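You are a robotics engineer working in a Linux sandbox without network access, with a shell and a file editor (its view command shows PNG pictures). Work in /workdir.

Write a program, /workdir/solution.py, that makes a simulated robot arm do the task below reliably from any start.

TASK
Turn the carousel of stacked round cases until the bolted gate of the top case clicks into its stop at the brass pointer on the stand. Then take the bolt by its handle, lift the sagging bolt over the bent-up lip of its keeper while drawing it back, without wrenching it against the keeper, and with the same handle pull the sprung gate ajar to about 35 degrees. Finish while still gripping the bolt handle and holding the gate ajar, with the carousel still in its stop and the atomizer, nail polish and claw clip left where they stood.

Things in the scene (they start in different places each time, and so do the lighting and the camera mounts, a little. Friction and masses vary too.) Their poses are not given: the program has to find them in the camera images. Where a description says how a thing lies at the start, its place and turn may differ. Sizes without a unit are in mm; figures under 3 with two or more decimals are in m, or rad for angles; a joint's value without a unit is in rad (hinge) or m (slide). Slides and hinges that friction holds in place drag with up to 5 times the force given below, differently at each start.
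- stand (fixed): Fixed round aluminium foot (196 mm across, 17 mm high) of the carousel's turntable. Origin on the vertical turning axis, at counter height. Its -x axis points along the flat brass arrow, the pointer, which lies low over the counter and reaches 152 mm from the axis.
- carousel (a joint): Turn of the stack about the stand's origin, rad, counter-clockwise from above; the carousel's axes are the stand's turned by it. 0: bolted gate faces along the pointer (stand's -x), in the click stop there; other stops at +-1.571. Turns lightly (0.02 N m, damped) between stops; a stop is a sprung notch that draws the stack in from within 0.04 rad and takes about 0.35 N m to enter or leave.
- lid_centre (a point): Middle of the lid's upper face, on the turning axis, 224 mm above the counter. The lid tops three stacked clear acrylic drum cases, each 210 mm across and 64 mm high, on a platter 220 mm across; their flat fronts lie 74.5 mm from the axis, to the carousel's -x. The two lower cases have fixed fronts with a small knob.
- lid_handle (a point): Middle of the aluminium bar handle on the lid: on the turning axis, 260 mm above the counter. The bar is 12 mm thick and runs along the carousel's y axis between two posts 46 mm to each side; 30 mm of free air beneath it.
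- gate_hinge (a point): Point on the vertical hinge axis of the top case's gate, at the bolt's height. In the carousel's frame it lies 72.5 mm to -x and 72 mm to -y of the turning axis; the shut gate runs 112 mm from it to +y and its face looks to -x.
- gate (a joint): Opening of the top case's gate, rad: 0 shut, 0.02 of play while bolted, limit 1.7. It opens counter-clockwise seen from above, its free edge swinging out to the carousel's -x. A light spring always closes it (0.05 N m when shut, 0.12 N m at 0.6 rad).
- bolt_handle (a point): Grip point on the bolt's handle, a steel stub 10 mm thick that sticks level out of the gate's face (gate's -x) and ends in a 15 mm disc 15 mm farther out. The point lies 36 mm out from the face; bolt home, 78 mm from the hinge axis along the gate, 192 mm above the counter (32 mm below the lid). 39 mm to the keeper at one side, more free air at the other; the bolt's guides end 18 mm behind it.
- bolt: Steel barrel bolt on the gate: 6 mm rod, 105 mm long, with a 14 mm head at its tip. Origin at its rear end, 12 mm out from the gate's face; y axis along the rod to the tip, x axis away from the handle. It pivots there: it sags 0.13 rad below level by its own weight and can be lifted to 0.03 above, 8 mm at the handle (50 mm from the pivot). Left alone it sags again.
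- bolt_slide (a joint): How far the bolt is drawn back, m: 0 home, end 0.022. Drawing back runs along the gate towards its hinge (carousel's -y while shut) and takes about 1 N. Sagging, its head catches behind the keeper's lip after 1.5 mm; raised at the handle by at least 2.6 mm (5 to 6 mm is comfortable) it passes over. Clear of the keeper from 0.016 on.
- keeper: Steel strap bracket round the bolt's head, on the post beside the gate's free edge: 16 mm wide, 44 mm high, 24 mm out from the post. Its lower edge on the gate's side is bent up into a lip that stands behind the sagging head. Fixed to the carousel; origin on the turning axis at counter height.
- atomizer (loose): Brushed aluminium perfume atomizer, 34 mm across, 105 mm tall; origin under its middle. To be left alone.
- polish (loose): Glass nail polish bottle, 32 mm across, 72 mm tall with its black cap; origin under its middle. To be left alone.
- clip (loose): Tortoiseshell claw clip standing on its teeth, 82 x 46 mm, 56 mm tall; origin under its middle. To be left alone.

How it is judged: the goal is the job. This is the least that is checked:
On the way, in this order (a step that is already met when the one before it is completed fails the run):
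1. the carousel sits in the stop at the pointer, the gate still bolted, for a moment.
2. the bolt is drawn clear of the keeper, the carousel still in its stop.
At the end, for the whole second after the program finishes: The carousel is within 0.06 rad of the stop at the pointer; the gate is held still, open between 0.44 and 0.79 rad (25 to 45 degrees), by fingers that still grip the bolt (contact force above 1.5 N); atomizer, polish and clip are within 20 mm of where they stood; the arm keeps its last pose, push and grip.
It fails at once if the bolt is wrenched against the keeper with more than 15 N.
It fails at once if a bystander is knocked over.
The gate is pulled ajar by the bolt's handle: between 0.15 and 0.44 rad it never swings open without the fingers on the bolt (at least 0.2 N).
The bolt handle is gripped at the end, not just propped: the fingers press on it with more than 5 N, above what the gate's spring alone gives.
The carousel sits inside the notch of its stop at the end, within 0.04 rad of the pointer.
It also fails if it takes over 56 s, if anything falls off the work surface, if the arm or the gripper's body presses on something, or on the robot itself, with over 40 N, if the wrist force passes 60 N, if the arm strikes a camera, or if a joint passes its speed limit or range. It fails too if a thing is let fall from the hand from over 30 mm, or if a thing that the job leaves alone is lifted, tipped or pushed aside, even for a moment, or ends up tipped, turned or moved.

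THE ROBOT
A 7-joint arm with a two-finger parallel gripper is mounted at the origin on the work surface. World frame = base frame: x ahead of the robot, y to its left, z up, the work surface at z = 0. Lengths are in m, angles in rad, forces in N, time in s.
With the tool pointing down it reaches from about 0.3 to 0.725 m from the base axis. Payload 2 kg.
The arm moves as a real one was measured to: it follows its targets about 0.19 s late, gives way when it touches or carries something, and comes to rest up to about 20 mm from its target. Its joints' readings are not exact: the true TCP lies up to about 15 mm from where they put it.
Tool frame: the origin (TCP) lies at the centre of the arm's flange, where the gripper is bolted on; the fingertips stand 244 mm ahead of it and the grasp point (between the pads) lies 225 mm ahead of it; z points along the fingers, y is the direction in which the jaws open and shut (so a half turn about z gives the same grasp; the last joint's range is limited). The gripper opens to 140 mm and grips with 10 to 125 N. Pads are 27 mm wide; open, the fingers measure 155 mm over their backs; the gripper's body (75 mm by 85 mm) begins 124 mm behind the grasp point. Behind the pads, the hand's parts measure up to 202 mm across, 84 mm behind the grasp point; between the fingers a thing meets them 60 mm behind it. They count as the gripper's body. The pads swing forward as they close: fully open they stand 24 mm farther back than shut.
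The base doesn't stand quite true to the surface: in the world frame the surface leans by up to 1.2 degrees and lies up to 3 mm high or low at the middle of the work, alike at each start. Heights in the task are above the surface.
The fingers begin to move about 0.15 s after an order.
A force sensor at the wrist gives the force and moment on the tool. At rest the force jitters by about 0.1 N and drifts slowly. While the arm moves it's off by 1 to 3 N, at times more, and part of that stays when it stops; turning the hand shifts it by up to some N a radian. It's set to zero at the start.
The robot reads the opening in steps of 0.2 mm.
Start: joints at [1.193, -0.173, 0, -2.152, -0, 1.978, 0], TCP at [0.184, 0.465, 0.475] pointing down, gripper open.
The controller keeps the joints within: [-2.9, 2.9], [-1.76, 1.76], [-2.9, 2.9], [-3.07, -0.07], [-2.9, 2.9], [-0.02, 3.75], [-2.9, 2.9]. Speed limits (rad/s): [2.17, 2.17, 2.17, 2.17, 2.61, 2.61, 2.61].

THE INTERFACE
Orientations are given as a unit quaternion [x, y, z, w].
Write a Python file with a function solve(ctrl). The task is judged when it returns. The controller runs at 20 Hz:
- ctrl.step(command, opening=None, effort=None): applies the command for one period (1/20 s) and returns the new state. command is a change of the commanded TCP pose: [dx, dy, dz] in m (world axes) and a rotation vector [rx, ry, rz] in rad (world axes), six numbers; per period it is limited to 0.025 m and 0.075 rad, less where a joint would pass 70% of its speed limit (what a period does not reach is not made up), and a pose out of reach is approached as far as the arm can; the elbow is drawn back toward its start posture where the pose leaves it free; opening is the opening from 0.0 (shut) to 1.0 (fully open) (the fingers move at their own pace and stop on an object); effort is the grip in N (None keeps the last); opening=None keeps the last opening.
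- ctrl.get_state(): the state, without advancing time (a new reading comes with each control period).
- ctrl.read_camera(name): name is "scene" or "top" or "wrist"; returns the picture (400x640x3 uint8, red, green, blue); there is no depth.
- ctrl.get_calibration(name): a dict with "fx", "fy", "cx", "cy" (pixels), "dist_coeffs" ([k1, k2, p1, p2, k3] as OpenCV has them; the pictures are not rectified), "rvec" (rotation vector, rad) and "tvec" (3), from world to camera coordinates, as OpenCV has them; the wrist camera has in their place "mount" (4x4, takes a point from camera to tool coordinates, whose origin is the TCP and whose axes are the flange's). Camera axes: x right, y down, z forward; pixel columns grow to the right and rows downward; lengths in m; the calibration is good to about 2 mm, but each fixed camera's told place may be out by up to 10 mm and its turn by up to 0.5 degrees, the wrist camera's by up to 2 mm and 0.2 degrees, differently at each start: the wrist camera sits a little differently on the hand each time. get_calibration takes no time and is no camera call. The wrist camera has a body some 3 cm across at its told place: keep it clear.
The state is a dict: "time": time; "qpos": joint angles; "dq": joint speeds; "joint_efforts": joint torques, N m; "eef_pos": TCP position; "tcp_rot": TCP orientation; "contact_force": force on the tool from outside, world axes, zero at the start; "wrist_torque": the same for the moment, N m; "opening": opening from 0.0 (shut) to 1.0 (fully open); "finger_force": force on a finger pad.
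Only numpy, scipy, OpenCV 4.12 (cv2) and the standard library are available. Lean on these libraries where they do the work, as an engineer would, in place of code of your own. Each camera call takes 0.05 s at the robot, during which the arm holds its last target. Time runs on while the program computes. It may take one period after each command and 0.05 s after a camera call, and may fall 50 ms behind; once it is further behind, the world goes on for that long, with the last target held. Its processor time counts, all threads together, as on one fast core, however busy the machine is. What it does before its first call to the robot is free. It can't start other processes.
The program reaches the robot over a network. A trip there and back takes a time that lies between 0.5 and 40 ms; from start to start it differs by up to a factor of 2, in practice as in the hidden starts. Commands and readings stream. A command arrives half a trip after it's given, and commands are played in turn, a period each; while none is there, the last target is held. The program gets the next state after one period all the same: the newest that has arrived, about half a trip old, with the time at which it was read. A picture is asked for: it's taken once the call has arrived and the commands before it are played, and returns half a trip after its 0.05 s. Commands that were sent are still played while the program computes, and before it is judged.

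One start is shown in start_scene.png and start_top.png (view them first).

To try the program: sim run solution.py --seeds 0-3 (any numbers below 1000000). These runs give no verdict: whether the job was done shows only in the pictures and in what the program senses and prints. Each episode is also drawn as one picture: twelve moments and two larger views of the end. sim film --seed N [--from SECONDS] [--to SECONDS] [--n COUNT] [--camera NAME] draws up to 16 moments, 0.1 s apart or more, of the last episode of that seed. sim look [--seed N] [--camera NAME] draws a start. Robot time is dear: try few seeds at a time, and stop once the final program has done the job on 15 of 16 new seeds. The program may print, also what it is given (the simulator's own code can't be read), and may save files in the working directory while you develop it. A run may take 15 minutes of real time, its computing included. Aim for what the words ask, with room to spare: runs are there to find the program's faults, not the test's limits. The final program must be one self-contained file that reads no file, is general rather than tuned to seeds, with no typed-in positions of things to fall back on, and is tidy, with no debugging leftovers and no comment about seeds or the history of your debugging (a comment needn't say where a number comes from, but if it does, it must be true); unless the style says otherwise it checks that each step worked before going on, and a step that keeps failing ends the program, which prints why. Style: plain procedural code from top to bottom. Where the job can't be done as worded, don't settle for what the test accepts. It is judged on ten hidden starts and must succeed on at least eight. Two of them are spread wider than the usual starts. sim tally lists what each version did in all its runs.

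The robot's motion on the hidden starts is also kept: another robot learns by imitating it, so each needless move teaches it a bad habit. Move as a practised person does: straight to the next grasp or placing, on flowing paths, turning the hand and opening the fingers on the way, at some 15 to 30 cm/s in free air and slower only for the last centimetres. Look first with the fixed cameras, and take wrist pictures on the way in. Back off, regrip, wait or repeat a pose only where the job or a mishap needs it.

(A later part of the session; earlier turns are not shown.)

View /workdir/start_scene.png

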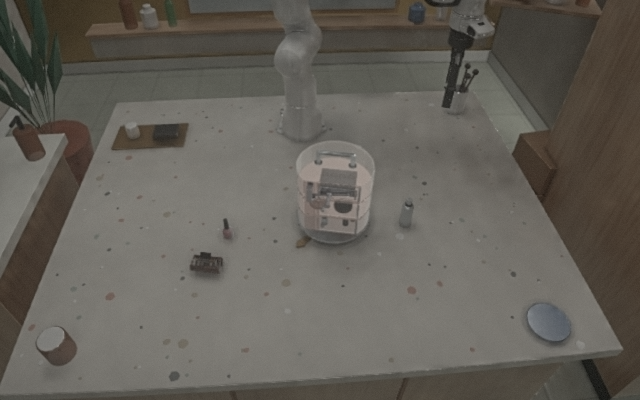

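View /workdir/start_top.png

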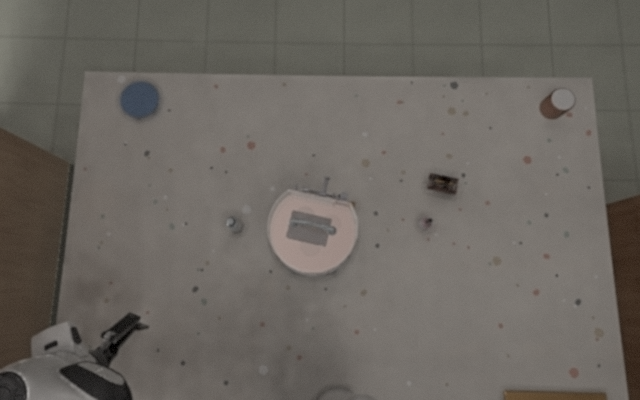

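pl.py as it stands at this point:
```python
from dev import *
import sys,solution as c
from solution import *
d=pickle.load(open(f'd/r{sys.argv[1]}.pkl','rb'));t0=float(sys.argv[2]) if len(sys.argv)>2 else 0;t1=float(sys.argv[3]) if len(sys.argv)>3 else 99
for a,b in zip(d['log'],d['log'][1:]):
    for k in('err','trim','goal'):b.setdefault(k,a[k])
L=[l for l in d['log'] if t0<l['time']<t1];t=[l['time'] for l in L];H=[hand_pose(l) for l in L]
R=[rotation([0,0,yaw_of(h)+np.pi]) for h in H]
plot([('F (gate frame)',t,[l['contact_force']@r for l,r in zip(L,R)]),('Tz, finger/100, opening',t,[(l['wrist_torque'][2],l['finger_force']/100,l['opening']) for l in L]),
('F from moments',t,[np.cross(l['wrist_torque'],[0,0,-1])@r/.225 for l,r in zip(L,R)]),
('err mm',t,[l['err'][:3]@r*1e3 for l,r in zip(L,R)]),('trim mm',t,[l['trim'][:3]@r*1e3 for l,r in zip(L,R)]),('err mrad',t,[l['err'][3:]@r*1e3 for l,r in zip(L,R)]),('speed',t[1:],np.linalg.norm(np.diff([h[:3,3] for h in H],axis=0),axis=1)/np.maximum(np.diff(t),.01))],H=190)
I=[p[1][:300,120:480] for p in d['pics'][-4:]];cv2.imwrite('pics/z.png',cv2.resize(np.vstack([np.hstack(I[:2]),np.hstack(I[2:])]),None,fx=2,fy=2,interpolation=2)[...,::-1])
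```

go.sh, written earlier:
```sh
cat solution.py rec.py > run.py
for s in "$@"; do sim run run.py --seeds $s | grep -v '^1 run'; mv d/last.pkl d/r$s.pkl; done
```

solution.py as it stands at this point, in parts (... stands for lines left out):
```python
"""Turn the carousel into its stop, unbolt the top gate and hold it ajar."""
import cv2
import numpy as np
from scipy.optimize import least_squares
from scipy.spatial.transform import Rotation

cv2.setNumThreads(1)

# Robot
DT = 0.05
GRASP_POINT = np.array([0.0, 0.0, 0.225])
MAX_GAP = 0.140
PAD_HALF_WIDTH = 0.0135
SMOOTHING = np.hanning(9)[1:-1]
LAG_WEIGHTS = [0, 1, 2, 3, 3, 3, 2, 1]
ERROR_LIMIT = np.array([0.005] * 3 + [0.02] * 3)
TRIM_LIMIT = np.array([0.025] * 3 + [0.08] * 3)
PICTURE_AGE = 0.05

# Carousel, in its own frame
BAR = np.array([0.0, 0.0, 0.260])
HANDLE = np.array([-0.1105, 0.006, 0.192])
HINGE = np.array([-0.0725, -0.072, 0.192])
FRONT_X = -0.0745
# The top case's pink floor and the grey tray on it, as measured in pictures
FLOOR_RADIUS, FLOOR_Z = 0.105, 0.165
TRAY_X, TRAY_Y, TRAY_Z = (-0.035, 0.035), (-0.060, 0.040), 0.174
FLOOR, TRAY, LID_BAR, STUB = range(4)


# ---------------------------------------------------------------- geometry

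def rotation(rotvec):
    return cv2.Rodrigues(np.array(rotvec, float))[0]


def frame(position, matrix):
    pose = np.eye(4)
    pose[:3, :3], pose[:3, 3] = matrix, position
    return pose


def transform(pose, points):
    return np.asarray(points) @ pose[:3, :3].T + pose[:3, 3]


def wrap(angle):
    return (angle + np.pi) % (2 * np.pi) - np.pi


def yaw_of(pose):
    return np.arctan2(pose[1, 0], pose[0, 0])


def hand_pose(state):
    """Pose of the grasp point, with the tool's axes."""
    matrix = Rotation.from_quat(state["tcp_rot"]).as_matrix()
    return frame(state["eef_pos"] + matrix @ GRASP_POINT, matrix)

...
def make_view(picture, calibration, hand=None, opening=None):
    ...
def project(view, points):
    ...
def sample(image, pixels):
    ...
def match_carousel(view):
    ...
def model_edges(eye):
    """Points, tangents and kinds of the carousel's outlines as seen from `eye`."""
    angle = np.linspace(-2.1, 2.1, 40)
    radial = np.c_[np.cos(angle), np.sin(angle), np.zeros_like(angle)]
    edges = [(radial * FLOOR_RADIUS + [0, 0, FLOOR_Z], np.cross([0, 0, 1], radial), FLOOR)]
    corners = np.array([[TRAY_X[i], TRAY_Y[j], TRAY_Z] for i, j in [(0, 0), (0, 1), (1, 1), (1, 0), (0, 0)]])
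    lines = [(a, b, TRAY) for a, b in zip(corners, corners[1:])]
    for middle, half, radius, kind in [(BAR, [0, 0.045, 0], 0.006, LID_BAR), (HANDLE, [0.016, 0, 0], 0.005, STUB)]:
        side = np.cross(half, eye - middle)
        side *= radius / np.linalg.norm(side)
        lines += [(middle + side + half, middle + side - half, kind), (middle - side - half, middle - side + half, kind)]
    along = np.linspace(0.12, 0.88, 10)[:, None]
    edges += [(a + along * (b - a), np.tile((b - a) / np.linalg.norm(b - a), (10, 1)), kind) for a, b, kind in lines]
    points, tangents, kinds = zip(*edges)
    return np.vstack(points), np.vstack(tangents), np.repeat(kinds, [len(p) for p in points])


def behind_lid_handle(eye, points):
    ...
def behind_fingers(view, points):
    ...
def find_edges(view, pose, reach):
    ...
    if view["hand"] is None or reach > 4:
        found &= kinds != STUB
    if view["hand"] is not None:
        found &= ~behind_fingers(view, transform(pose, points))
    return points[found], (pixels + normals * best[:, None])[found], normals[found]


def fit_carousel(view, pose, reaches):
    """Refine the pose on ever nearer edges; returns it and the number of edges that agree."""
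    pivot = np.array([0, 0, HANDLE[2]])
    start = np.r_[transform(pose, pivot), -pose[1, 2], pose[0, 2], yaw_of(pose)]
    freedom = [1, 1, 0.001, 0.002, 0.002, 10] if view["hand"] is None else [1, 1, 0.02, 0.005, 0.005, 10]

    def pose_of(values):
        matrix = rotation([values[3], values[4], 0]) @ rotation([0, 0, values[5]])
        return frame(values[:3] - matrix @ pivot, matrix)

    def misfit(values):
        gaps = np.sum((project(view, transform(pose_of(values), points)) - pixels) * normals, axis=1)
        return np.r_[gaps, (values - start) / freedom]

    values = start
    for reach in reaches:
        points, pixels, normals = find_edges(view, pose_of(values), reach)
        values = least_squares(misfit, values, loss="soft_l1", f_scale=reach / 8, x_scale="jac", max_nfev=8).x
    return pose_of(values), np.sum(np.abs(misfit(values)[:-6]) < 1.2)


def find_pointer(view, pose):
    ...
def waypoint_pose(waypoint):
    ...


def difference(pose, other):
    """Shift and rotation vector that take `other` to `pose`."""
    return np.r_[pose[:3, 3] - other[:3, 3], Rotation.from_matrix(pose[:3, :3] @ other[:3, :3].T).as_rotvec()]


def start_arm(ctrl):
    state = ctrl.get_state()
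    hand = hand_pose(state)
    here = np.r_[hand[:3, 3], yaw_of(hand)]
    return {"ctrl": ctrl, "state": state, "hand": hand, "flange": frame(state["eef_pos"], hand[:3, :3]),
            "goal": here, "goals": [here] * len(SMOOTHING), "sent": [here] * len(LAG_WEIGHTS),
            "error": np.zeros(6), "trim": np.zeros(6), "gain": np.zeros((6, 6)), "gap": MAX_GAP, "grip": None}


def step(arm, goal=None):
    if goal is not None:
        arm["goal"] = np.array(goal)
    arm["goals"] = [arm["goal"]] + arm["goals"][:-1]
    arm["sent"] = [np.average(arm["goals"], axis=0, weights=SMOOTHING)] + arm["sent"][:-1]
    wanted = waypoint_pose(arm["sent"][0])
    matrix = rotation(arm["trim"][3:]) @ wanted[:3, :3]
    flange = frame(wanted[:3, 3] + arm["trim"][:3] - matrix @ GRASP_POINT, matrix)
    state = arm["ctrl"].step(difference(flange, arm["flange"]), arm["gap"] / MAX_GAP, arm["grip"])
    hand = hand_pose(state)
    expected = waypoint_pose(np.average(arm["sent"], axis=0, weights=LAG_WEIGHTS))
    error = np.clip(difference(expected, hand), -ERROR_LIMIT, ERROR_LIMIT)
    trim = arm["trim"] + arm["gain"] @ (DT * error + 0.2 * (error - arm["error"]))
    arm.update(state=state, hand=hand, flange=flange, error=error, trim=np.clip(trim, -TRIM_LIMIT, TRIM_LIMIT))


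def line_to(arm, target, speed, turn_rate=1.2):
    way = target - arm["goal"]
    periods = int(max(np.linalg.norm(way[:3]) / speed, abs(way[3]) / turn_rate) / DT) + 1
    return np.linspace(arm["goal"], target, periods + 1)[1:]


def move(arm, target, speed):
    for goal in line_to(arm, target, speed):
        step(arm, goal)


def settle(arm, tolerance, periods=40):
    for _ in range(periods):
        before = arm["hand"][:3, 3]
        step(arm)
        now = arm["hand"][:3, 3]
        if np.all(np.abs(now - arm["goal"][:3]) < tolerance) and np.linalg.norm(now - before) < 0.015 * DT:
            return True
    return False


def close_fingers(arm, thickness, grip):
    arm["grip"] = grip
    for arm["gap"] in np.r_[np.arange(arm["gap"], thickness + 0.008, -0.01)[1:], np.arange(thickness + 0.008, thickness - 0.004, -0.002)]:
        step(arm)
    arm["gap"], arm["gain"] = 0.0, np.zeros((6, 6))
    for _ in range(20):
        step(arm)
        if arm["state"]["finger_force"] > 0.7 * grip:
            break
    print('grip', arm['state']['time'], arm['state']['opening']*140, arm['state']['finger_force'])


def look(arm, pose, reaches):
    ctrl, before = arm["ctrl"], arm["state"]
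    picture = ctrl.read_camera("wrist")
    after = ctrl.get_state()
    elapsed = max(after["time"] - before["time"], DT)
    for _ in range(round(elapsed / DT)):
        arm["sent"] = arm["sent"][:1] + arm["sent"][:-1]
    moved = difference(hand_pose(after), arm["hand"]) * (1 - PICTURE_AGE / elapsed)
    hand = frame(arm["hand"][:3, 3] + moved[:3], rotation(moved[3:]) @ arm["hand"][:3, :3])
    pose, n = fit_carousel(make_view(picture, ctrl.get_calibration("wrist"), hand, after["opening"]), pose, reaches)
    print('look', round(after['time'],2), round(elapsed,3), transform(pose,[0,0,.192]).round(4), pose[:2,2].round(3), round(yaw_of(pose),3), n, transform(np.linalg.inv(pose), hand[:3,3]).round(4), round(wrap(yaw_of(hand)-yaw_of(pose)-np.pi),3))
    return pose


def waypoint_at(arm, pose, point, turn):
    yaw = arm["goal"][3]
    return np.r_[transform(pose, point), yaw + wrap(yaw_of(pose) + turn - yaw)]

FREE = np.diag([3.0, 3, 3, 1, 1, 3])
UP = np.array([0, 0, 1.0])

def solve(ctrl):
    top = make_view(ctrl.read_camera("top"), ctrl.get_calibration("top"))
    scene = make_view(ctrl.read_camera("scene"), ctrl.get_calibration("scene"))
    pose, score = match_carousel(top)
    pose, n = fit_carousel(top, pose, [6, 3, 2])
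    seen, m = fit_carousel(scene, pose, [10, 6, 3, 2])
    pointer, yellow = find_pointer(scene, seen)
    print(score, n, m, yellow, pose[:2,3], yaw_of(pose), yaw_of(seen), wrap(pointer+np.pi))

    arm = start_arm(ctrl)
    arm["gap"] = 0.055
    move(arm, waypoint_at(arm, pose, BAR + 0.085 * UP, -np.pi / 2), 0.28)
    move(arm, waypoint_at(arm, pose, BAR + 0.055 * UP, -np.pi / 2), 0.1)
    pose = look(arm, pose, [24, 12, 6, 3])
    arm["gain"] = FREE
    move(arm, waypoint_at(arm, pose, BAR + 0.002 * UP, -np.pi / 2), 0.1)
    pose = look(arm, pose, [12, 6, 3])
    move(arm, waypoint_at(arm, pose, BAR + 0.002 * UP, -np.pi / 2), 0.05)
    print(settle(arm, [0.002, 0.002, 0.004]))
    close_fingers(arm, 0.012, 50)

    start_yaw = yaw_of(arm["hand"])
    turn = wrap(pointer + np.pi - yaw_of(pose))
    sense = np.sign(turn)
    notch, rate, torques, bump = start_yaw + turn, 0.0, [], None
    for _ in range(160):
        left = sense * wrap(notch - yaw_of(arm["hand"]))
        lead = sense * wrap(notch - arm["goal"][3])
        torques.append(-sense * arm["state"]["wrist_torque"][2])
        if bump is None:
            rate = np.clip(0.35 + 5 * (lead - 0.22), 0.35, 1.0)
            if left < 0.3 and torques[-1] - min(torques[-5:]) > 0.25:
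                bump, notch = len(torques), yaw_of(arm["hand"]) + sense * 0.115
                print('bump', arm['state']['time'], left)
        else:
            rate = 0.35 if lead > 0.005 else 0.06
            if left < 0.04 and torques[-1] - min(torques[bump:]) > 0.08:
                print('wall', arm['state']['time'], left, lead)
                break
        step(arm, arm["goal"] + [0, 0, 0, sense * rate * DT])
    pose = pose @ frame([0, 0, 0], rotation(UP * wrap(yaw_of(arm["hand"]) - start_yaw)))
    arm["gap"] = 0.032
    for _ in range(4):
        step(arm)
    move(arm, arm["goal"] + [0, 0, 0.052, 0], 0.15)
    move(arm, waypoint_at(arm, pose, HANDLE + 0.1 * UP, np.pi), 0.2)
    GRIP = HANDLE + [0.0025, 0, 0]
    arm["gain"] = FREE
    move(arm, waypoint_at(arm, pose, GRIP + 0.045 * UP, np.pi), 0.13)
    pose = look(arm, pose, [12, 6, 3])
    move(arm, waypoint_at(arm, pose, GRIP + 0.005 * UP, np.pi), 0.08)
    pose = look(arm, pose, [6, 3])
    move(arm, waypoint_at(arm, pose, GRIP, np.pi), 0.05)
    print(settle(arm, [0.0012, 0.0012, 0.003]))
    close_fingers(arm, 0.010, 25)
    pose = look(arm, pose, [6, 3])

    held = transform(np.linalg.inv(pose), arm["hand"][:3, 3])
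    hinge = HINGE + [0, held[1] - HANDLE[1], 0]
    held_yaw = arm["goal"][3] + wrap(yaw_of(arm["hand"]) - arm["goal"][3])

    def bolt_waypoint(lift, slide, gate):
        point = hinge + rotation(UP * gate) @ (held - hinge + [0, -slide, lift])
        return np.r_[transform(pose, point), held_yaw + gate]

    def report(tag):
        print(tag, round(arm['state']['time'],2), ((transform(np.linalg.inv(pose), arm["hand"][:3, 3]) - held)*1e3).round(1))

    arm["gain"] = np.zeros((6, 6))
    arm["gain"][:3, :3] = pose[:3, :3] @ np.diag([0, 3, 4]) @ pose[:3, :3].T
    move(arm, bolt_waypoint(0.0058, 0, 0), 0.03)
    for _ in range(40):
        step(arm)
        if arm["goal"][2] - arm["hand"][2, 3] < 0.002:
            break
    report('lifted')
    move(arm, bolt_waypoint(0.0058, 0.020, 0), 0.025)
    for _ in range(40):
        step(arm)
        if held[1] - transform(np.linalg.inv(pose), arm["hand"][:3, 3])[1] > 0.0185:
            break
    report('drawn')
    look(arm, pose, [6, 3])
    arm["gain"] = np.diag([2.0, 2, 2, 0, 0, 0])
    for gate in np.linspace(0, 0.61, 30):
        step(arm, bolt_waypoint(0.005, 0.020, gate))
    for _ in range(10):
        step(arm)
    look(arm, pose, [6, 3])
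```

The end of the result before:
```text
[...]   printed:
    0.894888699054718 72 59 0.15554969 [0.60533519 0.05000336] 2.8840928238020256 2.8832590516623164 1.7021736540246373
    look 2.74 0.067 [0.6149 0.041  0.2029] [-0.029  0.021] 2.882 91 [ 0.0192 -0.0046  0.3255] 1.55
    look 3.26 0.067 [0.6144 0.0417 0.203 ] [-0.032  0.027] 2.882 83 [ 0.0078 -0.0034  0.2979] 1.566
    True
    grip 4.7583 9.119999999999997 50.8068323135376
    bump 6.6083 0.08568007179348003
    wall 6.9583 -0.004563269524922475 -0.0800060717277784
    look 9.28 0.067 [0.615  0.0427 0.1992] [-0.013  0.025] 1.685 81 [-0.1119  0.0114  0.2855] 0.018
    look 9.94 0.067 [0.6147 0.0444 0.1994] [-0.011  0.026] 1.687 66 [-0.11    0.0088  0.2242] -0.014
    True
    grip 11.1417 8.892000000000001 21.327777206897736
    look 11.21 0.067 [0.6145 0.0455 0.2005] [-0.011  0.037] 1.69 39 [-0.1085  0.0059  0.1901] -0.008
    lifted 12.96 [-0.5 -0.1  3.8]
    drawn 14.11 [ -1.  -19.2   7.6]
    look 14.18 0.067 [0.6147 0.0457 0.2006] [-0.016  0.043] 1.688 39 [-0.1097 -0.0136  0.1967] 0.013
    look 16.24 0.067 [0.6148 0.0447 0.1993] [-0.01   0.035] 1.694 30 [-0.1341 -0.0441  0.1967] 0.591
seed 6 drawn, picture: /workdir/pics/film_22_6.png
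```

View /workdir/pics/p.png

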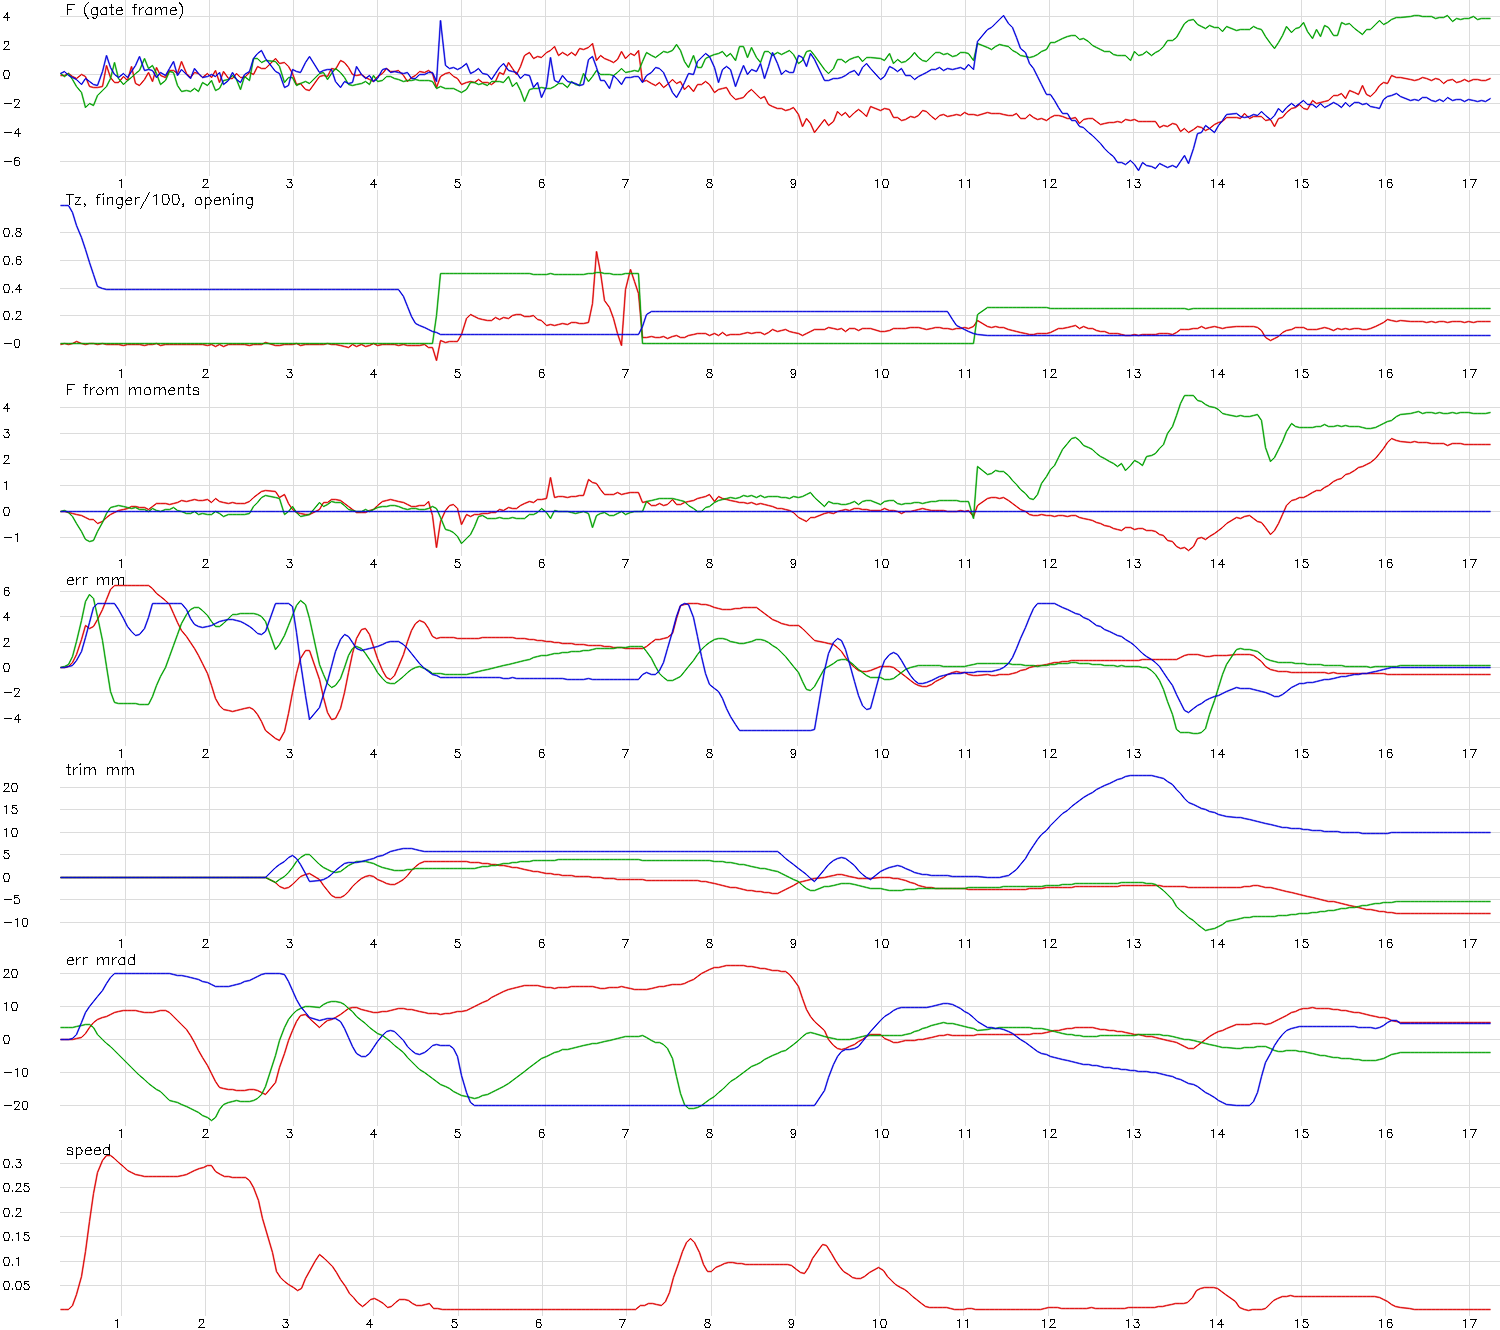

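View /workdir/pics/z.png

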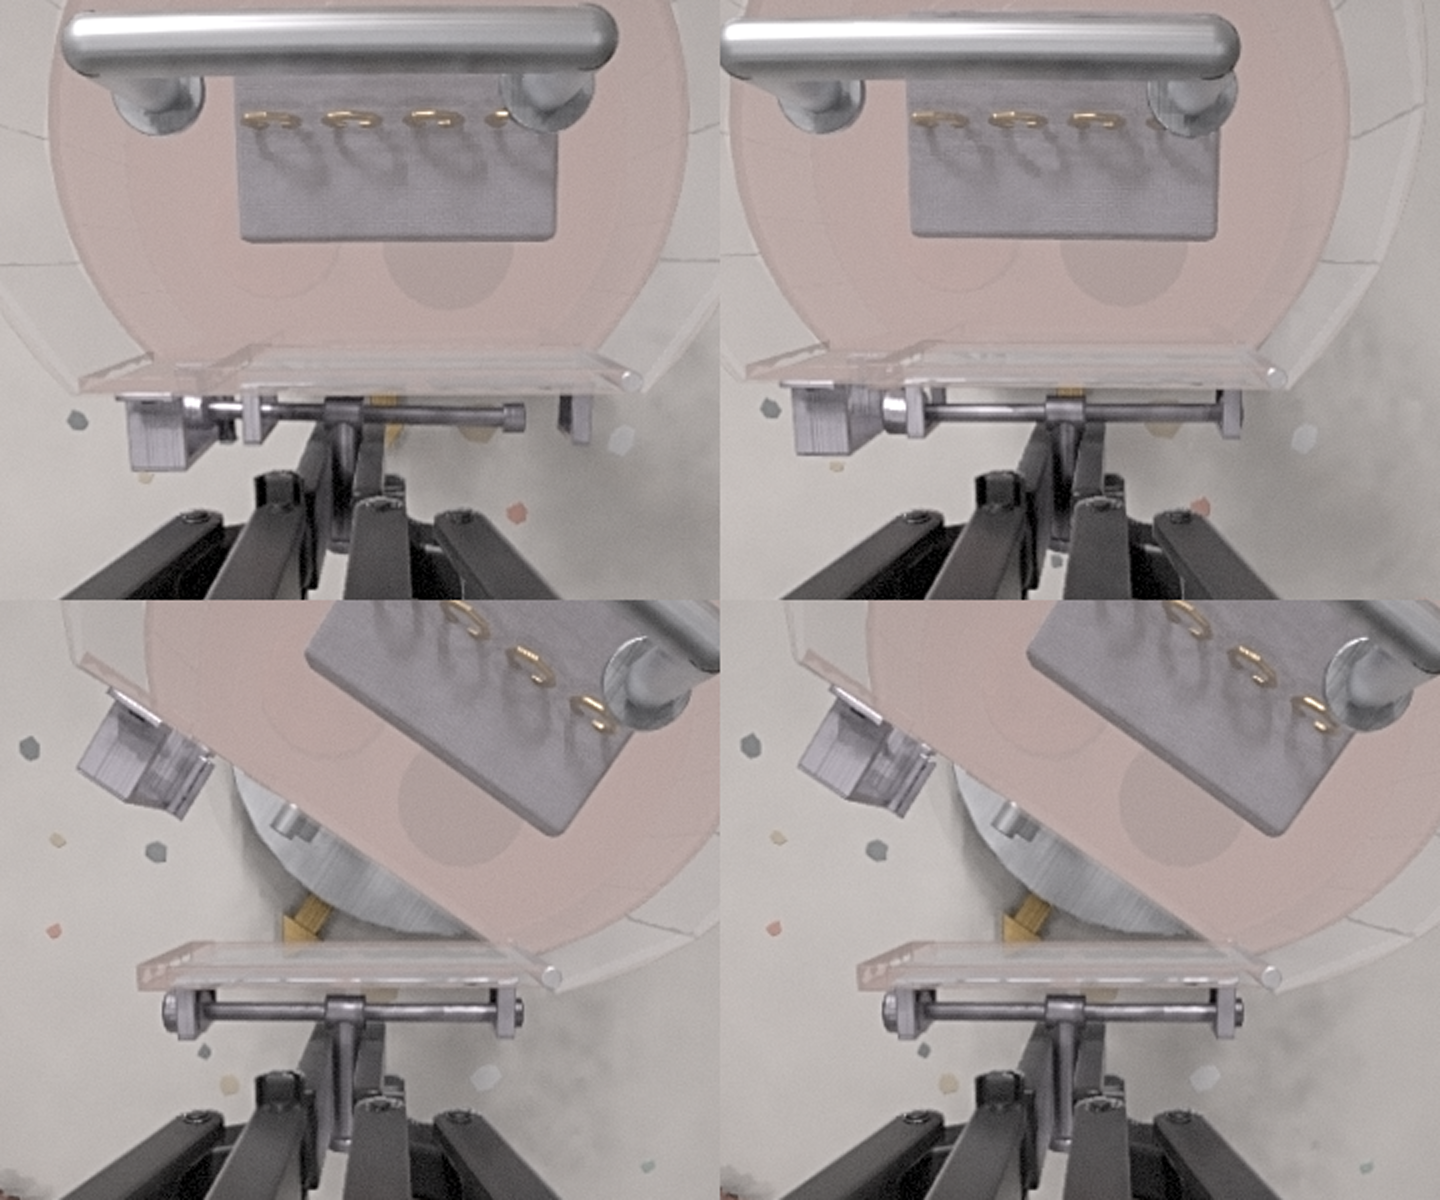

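```bash
cd /workdir; python3 - <<'E'
s=open('solution.py').read()
head='''"""Turn the carousel into its stop, unbolt the top gate and hold it ajar.

The fixed cameras find the carousel and the pointer, and wrist pictures taken on the way in
refine the carousel's pose. The stack is turned by the lid's bar until the click is felt; then
the bolt's handle is taken from above, lifted, drawn and led round the gate's hinge.
"""
import cv2
import numpy as np
from scipy.optimize import least_squares
from scipy.spatial.transform import Rotation

cv2.setNumThreads(1)

UP = np.array([0.0, 0.0, 1.0])
TRIES = 3

# Robot
DT = 0.05
PICTURE_AGE = 0.05
GRASP_POINT = np.array([0.0, 0.0, 0.225])
MAX_GAP = 0.140
PAD_HALF_WIDTH = 0.0135

# Servo: goals are smoothed, and a trim on the command makes up for sag and friction
SMOOTHING = np.hanning(9)[1:-1]
LAG_WEIGHTS = [0, 1, 2, 3, 3, 3, 2, 1]
ERROR_LIMIT = np.array([0.005] * 3 + [0.02] * 3)
TRIM_LIMIT = np.array([0.03] * 3 + [0.06] * 3)
PROPORTIONAL_TIME = 0.12
FREE_AIR_GAIN = np.diag([2.5, 2.5, 2.5, 1.0, 1.0, 3.0])
NO_GAIN = np.zeros((6, 6))

# Carousel, in its own frame
BAR, BAR_THICKNESS = np.array([0.0, 0.0, 0.260]), 0.012
HANDLE, HANDLE_THICKNESS = np.array([-0.1105, 0.006, 0.192]), 0.010
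HINGE = np.array([-0.0725, -0.072, 0.192])
FRONT_X = -0.0745
# The top case's pink floor and the grey tray on it, as measured in pictures
FLOOR_RADIUS, FLOOR_Z = 0.105, 0.165
TRAY_X, TRAY_Y, TRAY_Z = (-0.035, 0.035), (-0.060, 0.040), 0.174
FLOOR, TRAY, LID_BAR, STUB = range(4)
# The stop's shoulder is felt this far before its notch, as measured with the wrist sensor
SHOULDER_TO_NOTCH = 0.11

# The job
HANDLE_GRIP = HANDLE + [0.0025, 0, 0]  # pads midway between the rod and the disc
BAR_GAP, HANDLE_GAP = 0.055, 0.032
LIFT, LEAST_LIFT = 0.006, 0.0042
DRAW, LEAST_DRAW = 0.020, 0.0175
AJAR = np.radians(35)


'''
s=head+s[s.index("# ---------------------------------------------------------------- geometry"):s.index("def start_arm")]
s=s.replace('''    for middle, half, radius, kind in [(BAR, [0, 0.045, 0], 0.006, LID_BAR), (HANDLE, [0.016, 0, 0], 0.005, STUB)]:
        side = np.cross(half, eye - middle)
        side *= radius / np.linalg.norm(side)
        lines += [(middle + side + half, middle + side - half, kind), (middle - side - half, middle - side + half, kind)]
''','''    rods = [(BAR, [0, 0.045, 0], BAR_THICKNESS, LID_BAR), (HANDLE, [0.016, 0, 0], HANDLE_THICKNESS, STUB)]
    for middle, half, thickness, kind in rods:
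        side = np.cross(half, eye - middle)
        side *= thickness / 2 / np.linalg.norm(side)
        lines.append((middle + side + half, middle + side - half, kind))
        lines.append((middle - side - half, middle - side + half, kind))
''')
s+='''def start_arm(ctrl):
    state = ctrl.get_state()
    hand = hand_pose(state)
    here = np.r_[hand[:3, 3], yaw_of(hand)]
    return {"ctrl": ctrl, "state": state, "hand": hand, "flange": frame(state["eef_pos"], hand[:3, :3]),
            "goal": here, "goals": [here] * len(SMOOTHING), "sent": [here] * len(LAG_WEIGHTS),
            "error": np.zeros(6), "trim": np.zeros(6), "gain": NO_GAIN, "gap": MAX_GAP, "grip": None}


def step(arm, goal=None):
    """Command one period towards the goal waypoint, then update the trim from how the hand follows."""
    if goal is not None:
        arm["goal"] = np.array(goal)
    arm["goals"] = [arm["goal"]] + arm["goals"][:-1]
    arm["sent"] = [np.average(arm["goals"], axis=0, weights=SMOOTHING)] + arm["sent"][:-1]
    wanted = waypoint_pose(arm["sent"][0])
    matrix = rotation(arm["trim"][3:]) @ wanted[:3, :3]
    flange = frame(wanted[:3, 3] + arm["trim"][:3] - matrix @ GRASP_POINT, matrix)
    state = arm["ctrl"].step(difference(flange, arm["flange"]), arm["gap"] / MAX_GAP, arm["grip"])
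    hand = hand_pose(state)
    expected = waypoint_pose(np.average(arm["sent"], axis=0, weights=LAG_WEIGHTS))
    error = np.clip(difference(expected, hand), -ERROR_LIMIT, ERROR_LIMIT)
    trim = arm["trim"] + arm["gain"] @ (DT * error + PROPORTIONAL_TIME * (error - arm["error"]))
    if min(np.linalg.norm(reading["contact_force"]) for reading in (state, arm["state"])) > 25:
        raise RuntimeError("the hand ran into something")
    arm.update(state=state, hand=hand, flange=flange, error=error, trim=np.clip(trim, -TRIM_LIMIT, TRIM_LIMIT))


def move(arm, target, speed, turn_rate=1.2):
    """Run the goal straight to the target; the hand is still under way on return, so moves blend."""
    way = target - arm["goal"]
    periods = int(max(np.linalg.norm(way[:3]) / speed, abs(way[3]) / turn_rate) / DT) + 1
    for goal in np.linspace(arm["goal"], target, periods + 1)[1:]:
        step(arm, goal)


def settle(arm, tolerance):
    """Let the hand arrive at its goal, for at most a second and a half."""
    for _ in range(30):
        before = arm["hand"][:3, 3]
        step(arm)
        now = arm["hand"][:3, 3]
        miss = now - arm["goal"][:3]
        if np.hypot(*miss[:2]) < tolerance and abs(miss[2]) < 0.004 and np.linalg.norm(now - before) < 0.02 * DT:
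            return


def waypoint_at(arm, pose, point, turn):
    """Waypoint at a point of the carousel, the hand turned by `turn` from the carousel's axes."""
    yaw = arm["goal"][3]
    return np.r_[transform(pose, point), yaw + wrap(yaw_of(pose) + turn - yaw)]


def hand_in(arm, pose):
    """Where the grasp point is in the carousel's frame."""
    return transform(np.linalg.inv(pose), arm["hand"][:3, 3])


def close_fingers(arm, thickness, grip):
    """Close, gently for the last millimetres; tells whether a thing of that thickness is held."""
    arm["grip"] = grip
    while arm["gap"] > thickness - 0.002:
        arm["gap"] -= np.clip(arm["gap"] - thickness - 0.008, 0.002, 0.01)
        step(arm)
    arm["gap"], arm["gain"] = 0.0, NO_GAIN
    for _ in range(20):
        step(arm)
        if arm["state"]["finger_force"] > 0.7 * grip:
            break
    return holding(arm, thickness)


def holding(arm, thickness):
    return arm["state"]["finger_force"] > 8 and abs(arm["state"]["opening"] * MAX_GAP - thickness + 0.002) < 0.0045


def open_fingers(arm, gap):
    arm["gap"] = gap
    for _ in range(4):
        step(arm)


# ---------------------------------------------------------------- the job

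def survey(ctrl):
    """The carousel's pose, and its yaw when the gate faces the pointer, from the fixed cameras."""
    for _ in range(TRIES):
        top, scene = [make_view(ctrl.read_camera(name), ctrl.get_calibration(name)) for name in ("top", "scene")]
        pose, score = match_carousel(top)
        pose, top_edges = fit_carousel(top, pose, [6, 3, 2])
        # Axis and pointer are taken from the same picture, so that the camera's error cancels.
        seen, scene_edges = fit_carousel(scene, pose, [10, 6, 3, 2])
        heading, yellowness = find_pointer(scene, seen)
        if score > 0.5 and min(top_edges, scene_edges) >= 30 and yellowness > 0.06:
            return pose, heading + np.pi
    raise RuntimeError("the fixed cameras do not show the carousel and its pointer")


def look(arm, pose, reaches):
    """The carousel's pose from a wrist picture, which may be taken on the move."""
    ctrl = arm["ctrl"]
    for _ in range(TRIES):
        before = ctrl.get_state()
        picture = ctrl.read_camera("wrist")
        after = ctrl.get_state()
        arm["sent"] = arm["sent"][:1] + arm["sent"][:-1]
        hand = hand_pose(before)
        moved = difference(hand_pose(after), hand) * (1 - PICTURE_AGE / max(after["time"] - before["time"], DT))
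        hand = frame(hand[:3, 3] + moved[:3], rotation(moved[3:]) @ hand[:3, :3])
        view = make_view(picture, ctrl.get_calibration("wrist"), hand, after["opening"])
        seen, edges = fit_carousel(view, pose, reaches)
        if edges >= (45 if after["opening"] > 0.15 else 18):  # shut fingers hide many edges
            return seen
        reaches = [2 * reaches[0]] + reaches
    raise RuntimeError("the wrist camera does not show the carousel")


def take_bar(arm, pose):
    """Grip the lid's bar on the turning axis; returns the carousel's pose."""
    across = -np.pi / 2
    arm["gap"] = BAR_GAP
    move(arm, waypoint_at(arm, pose, BAR + 0.085 * UP, across), 0.27)
    for _ in range(TRIES):
        move(arm, waypoint_at(arm, pose, BAR + 0.055 * UP, across), 0.1)
        pose = look(arm, pose, [24, 12, 6, 3])
        arm["gain"] = FREE_AIR_GAIN
        move(arm, waypoint_at(arm, pose, BAR + 0.005 * UP, across), 0.1)
        pose = look(arm, pose, [12, 6, 3])
        move(arm, waypoint_at(arm, pose, BAR + 0.002 * UP, across), 0.06)
        settle(arm, 0.003)
        if close_fingers(arm, BAR_THICKNESS, 50):
            return pose
        open_fingers(arm, BAR_GAP)
    raise RuntimeError("could not grip the lid's bar")


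def turn_to_click(arm, notch):
    """Turn towards the hand yaw `notch`, over the stop's shoulder; tells whether the far wall was felt."""
    sense = np.sign(wrap(notch - yaw_of(arm["hand"])))
    torques = []

    def advance(angle):
        step(arm, arm["goal"] + [0, 0, 0, sense * angle])
        torques.append(-sense * arm["state"]["wrist_torque"][2])
        return sense * wrap(notch - yaw_of(arm["hand"]))

    for _ in range(120):
        rate = np.interp(sense * wrap(notch - arm["goal"][3]), [0.16, 0.3], [0.22, 1.0])
        left = advance(rate * DT)
        if left < 0.25 and torques[-1] - min(torques[-6:]) > 0.25:
            break
        if left < -0.2:
            return False
    else:
        return False

    notch = yaw_of(arm["hand"]) + sense * SHOULDER_TO_NOTCH
    torques.clear()
    advance(sense * wrap(notch - arm["goal"][3]))
    for _ in range(50):
        left = advance(0.05 * DT)
        if left < 0.04 and torques[-1] - min(torques) > 0.08:
            return True
        if left < -0.05:
            break
    return False


def turn_into_stop(arm, pose, stop_yaw):
    """Turn the gripped stack into the stop at the pointer; returns its pose there."""
    start = yaw_of(arm["hand"])
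    notch = start + wrap(stop_yaw - yaw_of(pose))
    for _ in range(TRIES):
        offset = wrap(arm["goal"][3] - notch)
        if abs(offset) < 0.2:  # the click can only be told with a run-up
            move(arm, arm["goal"] + [0, 0, 0, np.copysign(0.3, offset) - offset], 0.1, 0.5)
            for _ in range(10):
                step(arm)
        if turn_to_click(arm, notch):
            arm["goal"] = arm["goal"] + [0, 0, 0, wrap(yaw_of(arm["hand"]) - arm["goal"][3]) / 2]
            return pose @ frame([0, 0, 0], rotation(UP * wrap(yaw_of(arm["hand"]) - start)))
    raise RuntimeError("the stop's click was not felt at the pointer")


def take_handle(arm, pose):
    """Let go of the bar and grip the bolt's handle; returns the carousel's pose."""
    open_fingers(arm, HANDLE_GAP)
    move(arm, arm["goal"] + [0, 0, 0.052, 0], 0.15)
    move(arm, waypoint_at(arm, pose, HANDLE_GRIP + 0.1 * UP, np.pi), 0.2)
    for _ in range(TRIES):
        arm["gain"] = FREE_AIR_GAIN
        move(arm, waypoint_at(arm, pose, HANDLE_GRIP + 0.045 * UP, np.pi), 0.13)
        pose = look(arm, pose, [12, 6, 3])
        move(arm, waypoint_at(arm, pose, HANDLE_GRIP + 0.005 * UP, np.pi), 0.08)
        pose = look(arm, pose, [6, 3])
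        move(arm, waypoint_at(arm, pose, HANDLE_GRIP, np.pi), 0.05)
        settle(arm, 0.0016)
        if close_fingers(arm, HANDLE_THICKNESS, 14):  # lightly: the handle must roll between the pads
            return pose
        open_fingers(arm, HANDLE_GAP)
    raise RuntimeError("could not grip the bolt's handle")


def draw_bolt(arm, pose):
    """Lift the bolt over the keeper's lip and draw it back; returns the hinge as felt (carousel frame)."""
    home = hand_in(arm, pose)
    hinge = HINGE + [0, home[1] - HANDLE[1], 0]
    axes = pose[:3, :3]
    resting_force = arm["state"]["contact_force"]
    arm["gain"] = np.diag([0, 0, 0, 0, 0, 1.5])
    arm["gain"][:3, :3] = axes @ np.diag([0, 3, 4]) @ axes.T  # yielding towards the gate's face
    for attempt in range(TRIES):
        extra = 0.0015 * attempt
        raised = home + (LIFT + extra) * UP
        arm["grip"] = 14
        for period in range(50):
            if period < 4:
                arm["trim"][2] += 0.002  # takes up the arm's friction
            step(arm, waypoint_at(arm, pose, raised, np.pi))
            if hand_in(arm, pose)[2] - home[2] > LEAST_LIFT + extra:
                break
        else:
            continue

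        arm["grip"] = 35  # firmly: the pads keep the stack from turning with the pull
        for period in range(1, 60):
            step(arm, waypoint_at(arm, pose, raised - [0, min(0.025 * DT * period, DRAW), 0], np.pi))
            drawn = home[1] - hand_in(arm, pose)[1]
            if drawn > LEAST_DRAW + 0.001 or (arm["state"]["contact_force"] - resting_force) @ axes[:, 1] > 8:
                break
        swung = wrap(yaw_of(look(arm, pose, [12, 6, 3])) - yaw_of(pose))
        if abs(swung) < 0.03 and drawn > LEAST_DRAW and holding(arm, HANDLE_THICKNESS):
            return hinge
        move(arm, waypoint_at(arm, pose, raised, np.pi), 0.05)
        settle(arm, 0.002)
    raise RuntimeError("the bolt would not come clear of its keeper")


def pull_gate(arm, pose, hinge):
    """Lead the handle round the hinge, the hand turning with the gate."""
    spoke = transform(np.linalg.inv(pose), arm["goal"][:3]) - hinge
    resting_force = arm["state"]["contact_force"]
    arm["gain"] = np.diag([2.0, 2.0, 2.0, 0, 0, 1.0])
    for angle in np.linspace(0, AJAR, 26):
        step(arm, waypoint_at(arm, pose, hinge + rotation(UP * angle) @ spoke, np.pi + angle))
        if np.linalg.norm((arm["state"]["contact_force"] - resting_force)[:2]) > 10:
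            raise RuntimeError("the gate does not swing")
    for _ in range(10):
        step(arm)


def solve(ctrl):
    try:
        pose, stop_yaw = survey(ctrl)
        arm = start_arm(ctrl)
        for _ in range(TRIES):
            pose = take_bar(arm, pose)
            pose = turn_into_stop(arm, pose, stop_yaw)
            clicked_yaw = yaw_of(pose)
            pose = take_handle(arm, pose)
            if abs(wrap(yaw_of(pose) - clicked_yaw)) < 0.045:
                break
            open_fingers(arm, HANDLE_GAP)
            move(arm, arm["goal"] + [0, 0, 0.14, 0], 0.2)
        else:
            raise RuntimeError("the carousel does not stay in its stop")

        hinge = draw_bolt(arm, pose)
        pull_gate(arm, pose, hinge)

        seen = look(arm, pose, [12, 6, 3])
        gate = np.degrees(wrap(yaw_of(arm["hand"]) - yaw_of(seen) - np.pi))
        if abs(wrap(yaw_of(seen) - yaw_of(pose))) > 0.035:
            raise RuntimeError("the carousel left its stop while the gate was pulled")
        if not holding(arm, HANDLE_THICKNESS) or not 28 < gate < 42:
            raise RuntimeError("the gate is not held ajar by the bolt's handle")
        print(f"Done: the carousel is in its stop and the gate is held {gate:.0f} degrees ajar.")
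    except RuntimeError as reason:
        print(f"Stopped: {reason}.")
'''
open('solution.py','w').write(s)
E
cat >> rec.py <<'E'
def _wrapall():
    g=globals();L=g['look'];T=g['turn_into_stop'];D=g['draw_bolt'];F=g['fit_carousel'];n=[0];Y=[]
    def fit(*a):
        r=F(*a);n[0]=r[1];Y.append('%.3f/%d'%(yaw_of(r[0]),r[1]));return r
    def turn(arm,p,y):
        t=arm['state']['time'];r=T(arm,p,y);print('xy',p[:2,3].round(2),'turn %.2f ptr %.3f click %.3f t %.1f-%.1f'%(wrap(y-yaw_of(p)),y,yaw_of(r),t,arm['state']['time']));return r
    def draw(arm,p):
        t=arm['state']['time'];h=hand_in(arm,p);r=D(arm,p);print('grip',((h-HANDLE_GRIP)*1e3).round(1),'drawn',((hand_in(arm,p)-h)*1e3).round(1),'t %.1f-%.1f'%(t,arm['state']['time']));return r
    A=g['AFTER']
    def after(c):print(*Y);A(c)
    g.update(fit_carousel=fit,turn_into_stop=turn,draw_bolt=draw,AFTER=after)
_wrapall()
E
sh go.sh 0 5 7 13; python3 pl.py 13 3
```

View /workdir/pics/p.png

```text
seed 0: ran (18.02 s, 0.07 s of it while the program computed)
  peaks (forces smoothed over 0.04 s; joint_speed as a share of its limit): {'wrist_N': 6.96, 'joint_speed': 0.4}
  printed:
    xy [0.6  0.05] turn -1.06 ptr 1.731 click 1.701 t 4.5-7.4
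    grip [ 0.1 -0.6  0.1] drawn [ -0.7 -19.2   6.2] t 11.4-13.7
    Done: the carousel is in its stop and the gate is held 34 degrees ajar.
    2.798/65 2.788/60 2.792/89 2.789/83 1.707/89 1.708/75 1.712/31 1.706/32
seed 0 drawn, picture: /workdir/pics/film_23_0.png
seed 5: ran (17.7 s, 0.07 s of it while the program computed)
  peaks (forces smoothed over 0.04 s; joint_speed as a share of its limit): {'wrist_N': 7.48, 'joint_speed': 0.4}
  printed:
    xy [ 0.62 -0.04] turn -0.57 ptr 1.746 click 1.725 t 4.8-7.2
    grip [ 0.9 -0.5 -0.5] drawn [  0.  -18.6   6.2] t 11.4-13.4
    Done: the carousel is in its stop and the gate is held 34 degrees ajar.
    2.322/62 2.332/58 2.318/84 2.317/82 1.729/76 1.730/64 1.735/49 1.731/32
seed 5 drawn, picture: /workdir/pics/film_24_5.png
seed 7: ran (17.05 s, 0.06 s of it while the program computed)
  peaks (forces smoothed over 0.04 s; joint_speed as a share of its limit): {'wrist_N': 7.93, 'joint_speed': 0.4}
  printed:
    xy [0.56 0.2 ] turn -0.74 ptr 2.186 click 2.167 t 4.0-6.6
    grip [ 0.3 -1.5 -0.1] drawn [  0.  -18.7   6. ] t 10.7-12.8
    Done: the carousel is in its stop and the gate is held 34 degrees ajar.
    2.935/63 2.910/68 2.923/92 2.921/85 2.172/81 2.172/59 2.172/51 2.180/33
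seed 7 drawn, picture: /workdir/pics/film_25_7.png
seed 13: ran (17.32 s, 0.07 s of it while the program computed)
  peaks (forces smoothed over 0.04 s; joint_speed as a share of its limit): {'wrist_N': 7.44, 'joint_speed': 0.41}
  printed:
    xy [0.59 0.15] turn -0.60 ptr 2.407 click 2.403 t 4.2-6.8
    grip [ 0.5 -0.2 -0.6] drawn [ -0.3 -18.9   6.2] t 11.0-13.0
    Done: the carousel is in its stop and the gate is held 35 degrees ajar.
    3.037/66 2.988/70 2.996/71 3.007/75 2.401/72 2.387/42 2.408/62 2.409/48 2.401/33
seed 13 drawn, picture: /workdir/pics/film_26_13.png
```

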